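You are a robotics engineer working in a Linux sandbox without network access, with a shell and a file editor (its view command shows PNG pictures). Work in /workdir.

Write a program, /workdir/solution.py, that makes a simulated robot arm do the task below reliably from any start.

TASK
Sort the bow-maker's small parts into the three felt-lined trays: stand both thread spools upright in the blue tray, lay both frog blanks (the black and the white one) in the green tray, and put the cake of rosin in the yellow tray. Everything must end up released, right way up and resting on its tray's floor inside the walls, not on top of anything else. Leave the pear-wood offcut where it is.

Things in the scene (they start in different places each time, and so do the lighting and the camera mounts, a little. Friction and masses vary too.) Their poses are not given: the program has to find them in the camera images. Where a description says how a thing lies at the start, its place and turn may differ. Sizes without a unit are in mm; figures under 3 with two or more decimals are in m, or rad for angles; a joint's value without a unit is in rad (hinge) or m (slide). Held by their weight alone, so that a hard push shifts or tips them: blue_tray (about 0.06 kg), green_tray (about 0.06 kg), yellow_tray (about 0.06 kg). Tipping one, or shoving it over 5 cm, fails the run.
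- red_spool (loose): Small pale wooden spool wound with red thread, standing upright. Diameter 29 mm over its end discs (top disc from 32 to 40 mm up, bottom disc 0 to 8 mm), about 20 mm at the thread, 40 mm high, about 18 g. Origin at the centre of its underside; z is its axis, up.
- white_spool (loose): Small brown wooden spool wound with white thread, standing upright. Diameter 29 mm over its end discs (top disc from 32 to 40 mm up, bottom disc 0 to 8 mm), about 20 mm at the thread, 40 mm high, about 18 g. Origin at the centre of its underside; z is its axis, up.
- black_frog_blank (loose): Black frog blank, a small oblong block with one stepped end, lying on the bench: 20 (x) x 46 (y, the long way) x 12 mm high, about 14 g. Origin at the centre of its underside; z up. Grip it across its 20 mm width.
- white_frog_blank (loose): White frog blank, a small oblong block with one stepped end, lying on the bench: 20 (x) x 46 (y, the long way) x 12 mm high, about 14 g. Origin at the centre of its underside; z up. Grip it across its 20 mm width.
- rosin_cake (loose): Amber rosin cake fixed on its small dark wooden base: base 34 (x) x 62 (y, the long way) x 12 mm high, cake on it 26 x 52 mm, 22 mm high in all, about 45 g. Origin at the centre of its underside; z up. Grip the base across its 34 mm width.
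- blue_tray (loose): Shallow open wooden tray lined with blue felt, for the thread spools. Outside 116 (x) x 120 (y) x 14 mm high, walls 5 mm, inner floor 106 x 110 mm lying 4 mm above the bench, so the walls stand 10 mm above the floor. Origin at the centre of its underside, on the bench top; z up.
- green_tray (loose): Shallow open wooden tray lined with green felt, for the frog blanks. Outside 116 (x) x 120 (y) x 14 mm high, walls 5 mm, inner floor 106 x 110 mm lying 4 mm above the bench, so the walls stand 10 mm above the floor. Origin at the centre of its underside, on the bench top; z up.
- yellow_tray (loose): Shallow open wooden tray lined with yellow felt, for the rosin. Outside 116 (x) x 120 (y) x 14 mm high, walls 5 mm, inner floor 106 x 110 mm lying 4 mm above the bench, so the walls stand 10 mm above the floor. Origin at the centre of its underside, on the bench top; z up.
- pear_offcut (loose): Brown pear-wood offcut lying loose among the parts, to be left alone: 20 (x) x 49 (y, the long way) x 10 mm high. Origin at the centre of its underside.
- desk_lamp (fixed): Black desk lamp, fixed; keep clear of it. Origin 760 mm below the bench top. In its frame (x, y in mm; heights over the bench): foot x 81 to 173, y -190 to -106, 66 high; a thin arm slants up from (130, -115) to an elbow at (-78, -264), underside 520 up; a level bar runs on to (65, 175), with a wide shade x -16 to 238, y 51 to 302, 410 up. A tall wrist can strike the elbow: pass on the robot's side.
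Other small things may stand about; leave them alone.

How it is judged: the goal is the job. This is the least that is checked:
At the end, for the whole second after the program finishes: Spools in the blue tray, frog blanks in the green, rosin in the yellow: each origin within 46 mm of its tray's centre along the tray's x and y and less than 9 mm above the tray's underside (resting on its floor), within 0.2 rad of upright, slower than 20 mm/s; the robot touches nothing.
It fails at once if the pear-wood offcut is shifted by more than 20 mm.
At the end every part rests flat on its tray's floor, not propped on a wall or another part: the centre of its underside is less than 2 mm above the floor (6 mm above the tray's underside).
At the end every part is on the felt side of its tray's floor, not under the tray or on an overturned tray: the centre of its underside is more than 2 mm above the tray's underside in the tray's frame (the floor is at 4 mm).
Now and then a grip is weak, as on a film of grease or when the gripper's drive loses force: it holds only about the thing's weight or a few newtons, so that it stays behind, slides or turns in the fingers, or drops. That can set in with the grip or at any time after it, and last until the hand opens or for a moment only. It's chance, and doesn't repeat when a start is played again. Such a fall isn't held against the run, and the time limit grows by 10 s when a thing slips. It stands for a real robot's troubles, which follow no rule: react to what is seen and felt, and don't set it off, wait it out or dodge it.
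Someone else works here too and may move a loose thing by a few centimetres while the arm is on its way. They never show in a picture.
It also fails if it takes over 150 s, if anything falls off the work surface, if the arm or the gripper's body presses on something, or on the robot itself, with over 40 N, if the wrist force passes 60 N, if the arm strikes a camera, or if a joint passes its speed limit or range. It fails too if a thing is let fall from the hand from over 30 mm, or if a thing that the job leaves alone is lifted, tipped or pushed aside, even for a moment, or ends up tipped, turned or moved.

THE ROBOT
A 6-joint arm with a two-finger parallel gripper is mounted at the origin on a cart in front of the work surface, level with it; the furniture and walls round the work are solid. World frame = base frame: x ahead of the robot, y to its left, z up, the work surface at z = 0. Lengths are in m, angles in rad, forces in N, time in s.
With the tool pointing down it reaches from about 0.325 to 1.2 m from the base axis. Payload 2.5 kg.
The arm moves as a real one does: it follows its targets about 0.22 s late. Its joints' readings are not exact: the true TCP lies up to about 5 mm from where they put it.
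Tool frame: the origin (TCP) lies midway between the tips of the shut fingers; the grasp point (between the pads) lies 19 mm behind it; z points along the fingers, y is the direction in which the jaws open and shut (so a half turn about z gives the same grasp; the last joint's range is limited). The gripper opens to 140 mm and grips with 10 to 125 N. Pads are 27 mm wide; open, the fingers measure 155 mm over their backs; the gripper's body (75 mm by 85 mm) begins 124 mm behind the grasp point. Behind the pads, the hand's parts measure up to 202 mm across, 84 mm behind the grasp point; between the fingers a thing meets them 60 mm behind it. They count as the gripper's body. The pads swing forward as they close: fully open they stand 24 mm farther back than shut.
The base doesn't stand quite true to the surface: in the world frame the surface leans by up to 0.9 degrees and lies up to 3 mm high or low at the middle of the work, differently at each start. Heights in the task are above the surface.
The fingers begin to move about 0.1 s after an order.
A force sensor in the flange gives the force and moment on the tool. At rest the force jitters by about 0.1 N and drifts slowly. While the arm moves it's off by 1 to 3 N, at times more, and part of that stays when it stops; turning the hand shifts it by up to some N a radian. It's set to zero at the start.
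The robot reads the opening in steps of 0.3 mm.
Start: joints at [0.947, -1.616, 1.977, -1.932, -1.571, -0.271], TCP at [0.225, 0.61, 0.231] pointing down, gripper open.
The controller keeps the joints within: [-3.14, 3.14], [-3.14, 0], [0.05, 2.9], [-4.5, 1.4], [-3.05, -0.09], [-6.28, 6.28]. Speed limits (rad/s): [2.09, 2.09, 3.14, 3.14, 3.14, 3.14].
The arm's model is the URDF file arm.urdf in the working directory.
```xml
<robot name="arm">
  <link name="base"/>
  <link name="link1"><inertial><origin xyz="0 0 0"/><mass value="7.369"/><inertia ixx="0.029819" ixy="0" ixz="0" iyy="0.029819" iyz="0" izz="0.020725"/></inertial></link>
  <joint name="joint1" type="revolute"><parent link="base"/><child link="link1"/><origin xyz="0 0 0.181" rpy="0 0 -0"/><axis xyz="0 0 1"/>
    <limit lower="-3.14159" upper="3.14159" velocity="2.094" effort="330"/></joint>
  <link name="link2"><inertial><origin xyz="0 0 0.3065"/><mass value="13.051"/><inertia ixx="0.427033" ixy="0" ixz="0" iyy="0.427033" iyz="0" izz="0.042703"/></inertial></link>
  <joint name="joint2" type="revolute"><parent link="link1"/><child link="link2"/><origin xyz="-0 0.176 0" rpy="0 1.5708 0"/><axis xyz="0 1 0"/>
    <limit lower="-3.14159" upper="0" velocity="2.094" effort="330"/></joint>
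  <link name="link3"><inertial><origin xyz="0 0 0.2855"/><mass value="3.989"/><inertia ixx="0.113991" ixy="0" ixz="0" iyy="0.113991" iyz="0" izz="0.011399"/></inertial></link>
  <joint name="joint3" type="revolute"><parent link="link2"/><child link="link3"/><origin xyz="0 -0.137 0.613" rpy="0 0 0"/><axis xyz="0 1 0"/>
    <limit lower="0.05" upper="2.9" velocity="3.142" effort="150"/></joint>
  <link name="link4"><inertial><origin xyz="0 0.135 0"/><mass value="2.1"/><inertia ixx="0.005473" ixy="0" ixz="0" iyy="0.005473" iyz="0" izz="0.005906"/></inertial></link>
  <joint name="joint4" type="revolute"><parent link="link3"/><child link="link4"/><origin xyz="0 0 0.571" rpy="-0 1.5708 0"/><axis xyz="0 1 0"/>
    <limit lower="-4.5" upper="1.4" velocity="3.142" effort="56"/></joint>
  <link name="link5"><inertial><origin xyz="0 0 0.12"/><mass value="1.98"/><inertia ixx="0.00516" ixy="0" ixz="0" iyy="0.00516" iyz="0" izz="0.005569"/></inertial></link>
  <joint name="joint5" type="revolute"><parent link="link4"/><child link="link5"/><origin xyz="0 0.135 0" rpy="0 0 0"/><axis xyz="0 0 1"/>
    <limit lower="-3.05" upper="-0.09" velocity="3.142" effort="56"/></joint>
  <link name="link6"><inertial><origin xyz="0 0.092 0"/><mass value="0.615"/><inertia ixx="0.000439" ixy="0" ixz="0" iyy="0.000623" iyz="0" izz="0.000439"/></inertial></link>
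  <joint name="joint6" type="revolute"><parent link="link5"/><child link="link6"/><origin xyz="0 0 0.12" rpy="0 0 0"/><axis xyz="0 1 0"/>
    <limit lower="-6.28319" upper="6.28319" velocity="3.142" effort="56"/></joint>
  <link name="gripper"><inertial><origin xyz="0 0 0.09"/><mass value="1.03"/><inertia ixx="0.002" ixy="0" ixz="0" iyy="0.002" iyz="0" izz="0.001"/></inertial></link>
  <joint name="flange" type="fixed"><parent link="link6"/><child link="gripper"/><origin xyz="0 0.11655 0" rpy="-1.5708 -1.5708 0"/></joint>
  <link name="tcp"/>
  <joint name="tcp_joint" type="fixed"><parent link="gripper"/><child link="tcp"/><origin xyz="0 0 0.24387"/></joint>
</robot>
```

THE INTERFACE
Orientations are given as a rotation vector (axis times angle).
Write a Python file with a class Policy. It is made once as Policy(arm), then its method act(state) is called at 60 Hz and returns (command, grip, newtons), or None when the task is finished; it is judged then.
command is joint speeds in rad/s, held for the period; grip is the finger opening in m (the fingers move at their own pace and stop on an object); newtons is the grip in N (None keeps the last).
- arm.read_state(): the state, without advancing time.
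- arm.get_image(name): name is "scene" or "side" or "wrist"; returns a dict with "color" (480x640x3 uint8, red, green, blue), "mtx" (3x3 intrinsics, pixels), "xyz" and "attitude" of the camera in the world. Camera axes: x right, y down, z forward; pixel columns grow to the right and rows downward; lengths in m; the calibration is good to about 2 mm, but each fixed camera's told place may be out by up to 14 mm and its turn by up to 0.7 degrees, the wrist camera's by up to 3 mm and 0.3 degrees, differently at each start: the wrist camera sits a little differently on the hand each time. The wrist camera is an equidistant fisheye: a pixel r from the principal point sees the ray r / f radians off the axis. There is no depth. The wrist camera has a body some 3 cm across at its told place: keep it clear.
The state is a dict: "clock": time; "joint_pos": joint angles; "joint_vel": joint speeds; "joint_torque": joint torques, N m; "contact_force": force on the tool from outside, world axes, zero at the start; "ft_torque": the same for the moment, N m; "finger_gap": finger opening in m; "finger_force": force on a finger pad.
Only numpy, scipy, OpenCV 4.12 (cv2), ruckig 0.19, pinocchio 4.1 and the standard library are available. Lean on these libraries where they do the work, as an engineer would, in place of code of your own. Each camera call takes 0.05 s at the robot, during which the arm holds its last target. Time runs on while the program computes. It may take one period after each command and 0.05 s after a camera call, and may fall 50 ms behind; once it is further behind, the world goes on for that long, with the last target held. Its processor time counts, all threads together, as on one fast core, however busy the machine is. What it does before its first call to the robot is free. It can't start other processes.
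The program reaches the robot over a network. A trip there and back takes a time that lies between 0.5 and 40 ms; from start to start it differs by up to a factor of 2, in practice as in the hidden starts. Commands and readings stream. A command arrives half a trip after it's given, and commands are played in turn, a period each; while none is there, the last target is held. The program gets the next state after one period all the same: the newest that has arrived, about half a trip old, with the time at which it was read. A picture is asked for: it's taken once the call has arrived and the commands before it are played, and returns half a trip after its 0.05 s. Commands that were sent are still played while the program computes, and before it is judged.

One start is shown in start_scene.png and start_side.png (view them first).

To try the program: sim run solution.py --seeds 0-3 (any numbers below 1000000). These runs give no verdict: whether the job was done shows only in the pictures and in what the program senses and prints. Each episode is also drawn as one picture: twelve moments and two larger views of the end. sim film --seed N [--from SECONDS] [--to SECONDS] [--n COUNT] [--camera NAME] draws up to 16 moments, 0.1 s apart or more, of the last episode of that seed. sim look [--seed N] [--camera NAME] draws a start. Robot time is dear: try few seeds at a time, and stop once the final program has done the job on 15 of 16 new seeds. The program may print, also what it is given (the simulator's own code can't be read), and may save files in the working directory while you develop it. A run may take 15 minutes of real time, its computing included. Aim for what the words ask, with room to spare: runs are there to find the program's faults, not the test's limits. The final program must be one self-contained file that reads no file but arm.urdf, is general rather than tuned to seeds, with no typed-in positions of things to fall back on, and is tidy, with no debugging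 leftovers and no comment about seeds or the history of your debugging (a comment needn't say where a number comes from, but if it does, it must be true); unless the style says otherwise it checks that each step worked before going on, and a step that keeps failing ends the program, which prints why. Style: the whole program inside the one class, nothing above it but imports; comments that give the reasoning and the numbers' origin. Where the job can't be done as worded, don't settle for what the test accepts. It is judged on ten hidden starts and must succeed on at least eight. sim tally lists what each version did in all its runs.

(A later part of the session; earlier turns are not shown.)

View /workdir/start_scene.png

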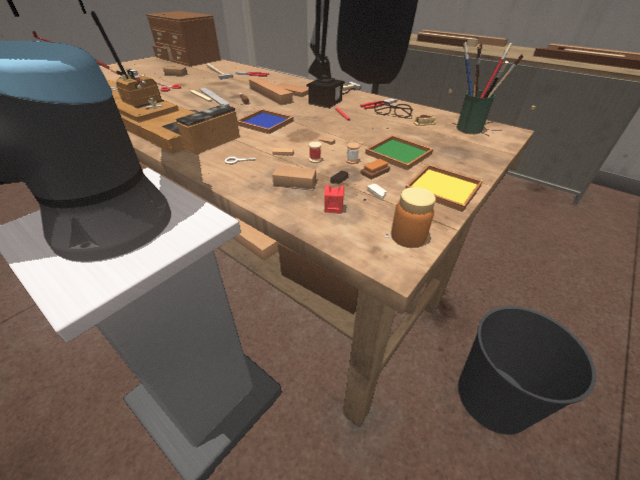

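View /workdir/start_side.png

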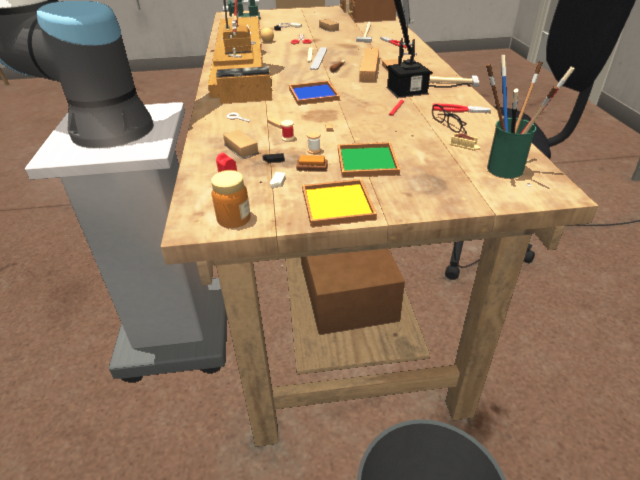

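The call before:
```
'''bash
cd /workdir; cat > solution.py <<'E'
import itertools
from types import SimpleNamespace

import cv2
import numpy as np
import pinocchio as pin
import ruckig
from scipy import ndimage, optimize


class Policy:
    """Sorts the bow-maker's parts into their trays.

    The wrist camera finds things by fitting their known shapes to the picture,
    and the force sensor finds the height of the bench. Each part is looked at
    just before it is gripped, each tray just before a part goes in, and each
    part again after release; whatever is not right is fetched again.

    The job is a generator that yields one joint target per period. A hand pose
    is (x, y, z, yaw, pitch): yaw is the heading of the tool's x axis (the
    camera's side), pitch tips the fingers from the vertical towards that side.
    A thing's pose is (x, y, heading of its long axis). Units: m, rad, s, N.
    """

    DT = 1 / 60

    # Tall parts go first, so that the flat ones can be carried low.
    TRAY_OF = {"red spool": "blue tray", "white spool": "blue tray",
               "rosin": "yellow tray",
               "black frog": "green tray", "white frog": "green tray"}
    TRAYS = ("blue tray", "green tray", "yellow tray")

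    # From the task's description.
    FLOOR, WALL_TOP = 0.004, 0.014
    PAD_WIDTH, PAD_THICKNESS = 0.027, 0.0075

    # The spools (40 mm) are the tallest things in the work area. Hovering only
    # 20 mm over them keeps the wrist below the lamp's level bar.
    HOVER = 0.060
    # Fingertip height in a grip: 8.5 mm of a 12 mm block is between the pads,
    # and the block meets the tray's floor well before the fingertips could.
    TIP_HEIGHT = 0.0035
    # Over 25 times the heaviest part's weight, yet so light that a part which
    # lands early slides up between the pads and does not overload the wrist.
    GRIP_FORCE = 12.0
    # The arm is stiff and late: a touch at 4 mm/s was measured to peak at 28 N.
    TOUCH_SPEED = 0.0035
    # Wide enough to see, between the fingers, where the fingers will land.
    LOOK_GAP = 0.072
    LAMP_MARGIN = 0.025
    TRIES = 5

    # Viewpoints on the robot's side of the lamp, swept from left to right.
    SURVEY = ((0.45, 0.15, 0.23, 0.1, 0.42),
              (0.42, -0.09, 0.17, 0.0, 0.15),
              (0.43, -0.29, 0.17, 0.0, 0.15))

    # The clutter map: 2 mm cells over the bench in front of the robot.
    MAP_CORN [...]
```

View /workdir/dev/o.png

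```text
dev/p1_17992161388.pkl [-0.135976   -0.33666958  3.30835223] 0.20406746864318848
 0.17 0.74 rsp 492 -200 114 q0.61 | wsp 433 -242 82 q0.72 | bfr 329 193 24 q0.56 | wfr 903 -40 147 q0.84 | btr 670 -170 3 q0.84 | gtr 445 -378 83 q0.64 | ytr 476 155 91 q0.91 | lla 760 135 372 q0.84
 0.15 0.59 rsp 494 -203 7 q0.63 | wsp 436 -246 179 q0.61 | bfr 333 145 1 q0.55 | wfr 219 555 115 q0.52 | rro 435 -137 112 q0.70 | btr 670 -170 91 q0.77 | gtr 434 -379 175 q0.80 | ytr 478 152 92 q0.92
 0.04 0.28 bfr 548 -159 170 q0.55 | wfr 442 13 15 q0.57 | rro 434 -136 114 q0.76 | btr 671 -172 92 q0.93 | gtr 430 -382 85 q0.81 | ytr 477 153 2 q0.88
 0.04 0.18 wsp 435 -251 143 q0.55 | bfr 549 -160 174 q0.60 | wfr 439 12 17 q0.58 | rro 436 -137 113 q0.78 | gtr 428 -382 175 q0.82 | ytr 478 154 1 q0.90
 0.05 0.29 rsp 481 -186 150 q0.66 | bfr 550 -159 170 q0.59 | rro 436 -140 112 q0.81 | btr 671 -172 92 q0.92 | gtr 432 -384 178 q0.80 | ytr 477 152 91 q0.86
 0.04 0.27 rsp 481 -185 5 q0.68 | wfr 440 13 17 q0.64
 0.05 0.30 wsp 437 -251 148 q0.58 | bfr 549 -160 169 q0.59 | wfr 445 15 18 q0.83 | rro 435 -139 114 q0.78 | btr 671 -174 92 q0.85
 0.04 0.26 rsp 482 -184 163 q0.69 | wsp 438 -247 66 q0.69 | bfr 550 -158 172 q0.58 | btr 671 -172 93 q0.86 | ytr 477 150 91 q0.93
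 0.09 0.16 rro 439 -137 110 q0.74
dev/p2_17992169478.pkl [0.38362313 0.31171263 2.98577598] 0.13649225234985352
 0.06 0.67 rsp 420 -282 2 q0.62 | wsp 476 -81 9 q0.58 | bfr 354 133 2 q0.75 | wfr 550 -175 120 q0.66 | rro 441 4 12 q0.79 | btr 462 -393 -3 q0.82 | gtr 656 -262 6 q0.77 | ytr 494 117 88 q0.95
 0.05 0.49 bfr 492 -206 24 q0.57 | wfr 529 385 71 q0.88 | rro 439 7 11 q0.81 | btr 457 -391 177 q0.83 | gtr 656 -261 96 q0.83 | ytr 492 118 87 q0.94
 0.07 0.56 wsp 472 -81 0 q0.56 | bfr 492 -206 22 q0.56 | wfr 548 -177 123 q0.66 | rro 437 9 12 q0.74 | btr 458 -392 87 q0.84 | gtr 654 -263 96 q0.87 | ytr 491 120 178 q0.90 | lla 759 141 96 q0.79
 0.05 0.21 wsp 473 -81 20 q0.59 | bfr 491 -206 19 q0.65 | wfr 550 -177 123 q0.70 | rro 438 9 12 q0.77 | btr 457 -392 177 q0.81 | gtr 656 -261 96 q0.93 | ytr 492 123 176 q0.94
 0.08 0.23 rsp 420 -281 73 q0.71 | bfr 322 193 -3 q0.66 | wfr 551 -176 123 q0.68 | rro 438 6 12 q0.88 | gtr 657 -261 96 q0.85 | ytr 493 118 87 q0.94
 0.06 0.13 wsp 475 -81 15 q0.72 | bfr 495 -203 19 q0.63 | wfr 551 -175 124 q0.68 | rro 440 6 12 q0.87 | ytr 494 119 87 q0.92
dev/p2_17992169985.pkl [1.73565787 1.61612818 0.34138896] 0.14396405220031738
 0.07 0.88 rsp 473 -52 9 q0.60 | wsp 552 -259 9 q0.69 | bfr 232 446 10 q0.65 | wfr 364 155 75 q0.53 | rro 295 -411 73 q0.65 | btr 486 -364 177 q0.83 | gtr 659 -210 7 q0.75 | ytr 487 92 88 q0.93
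 0.05 0.59 wsp 550 -260 25 q0.66 | bfr 501 -197 103 q0.59 | wfr 529 387 72 q0.88 | rro 425 -147 160 q0.82 | btr 486 -364 175 q0.79 | gtr 660 -211 97 q0.82 | ytr 486 92 87 q0.94
 0.06 0.68 rsp 470 -49 176 q0.63 | bfr 259 -791 2 q0.73 | wfr 792 119 47 q0.70 | btr 484 -364 85 q0.86 | gtr 659 -213 97 q0.86 | ytr 484 95 178 q0.88 | lla 759 139 95 q0.76
 0.06 0.22 rsp 470 -51 15 q0.66 | wsp 549 -261 28 q0.67 | bfr 500 -197 97 q0.63 | wfr 429 -230 68 q0.90 | btr 484 -364 176 q0.81 | gtr 660 -212 96 q0.95 | ytr 485 96 178 q0.90
 0.08 0.33 wsp 549 -260 14 q0.75 | bfr 501 -196 94 q0.64 | wfr 430 -227 67 q0.72 | rro 424 -147 159 q0.83 | btr 487 -366 176 q0.86 | gtr 660 -212 97 q0.87 | ytr 486 92 88 q0.93
dev/p2_17992170424.pkl [-0.06976976 -0.48823942  3.05370428] 0.13862061500549316
 0.07 0.64 wfr 361 152 75 q0.65 | rro 428 -266 53 q0.66 | btr 479 159 91 q0.81 | gtr 442 -392 11 q0.86 | ytr 644 -184 87 q0.83
 0.07 0.41 wsp 530 392 76 q0.52 | bfr 399 -171 126 q0.53 | wfr 528 380 71 q0.84 | btr 477 158 1 q0.77 | gtr 438 -389 9 q0.87 | ytr 644 -184 87 q0.90
 0.05 0.60 wsp 464 -34 180 q0.71 | bfr 254 -797 0 q0.83 | wfr 792 120 46 q0.72 | rro 424 -263 50 q0.76 | btr 476 162 2 q0.87 | gtr 437 -390 99 q0.91 | ytr 642 -185 87 q0.91 | lla 757 140 96 q0.75
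 0.06 0.17 wsp 464 -35 14 q0.76 | bfr 731 165 34 q0.79 | wfr 501 -223 157 q0.70 | btr 479 163 181 q0.86 | gtr 437 -391 99 q0.89 | ytr 644 -186 87 q0.98
 0.05 0.26 rsp 414 -70 114 q0.56 | bfr 324 187 -9 q0.62 | wfr 502 -223 158 q0.63 | rro 428 -266 50 q0.70 | btr 478 160 1 q0.79 | ytr 645 -185 87 q0.94
```

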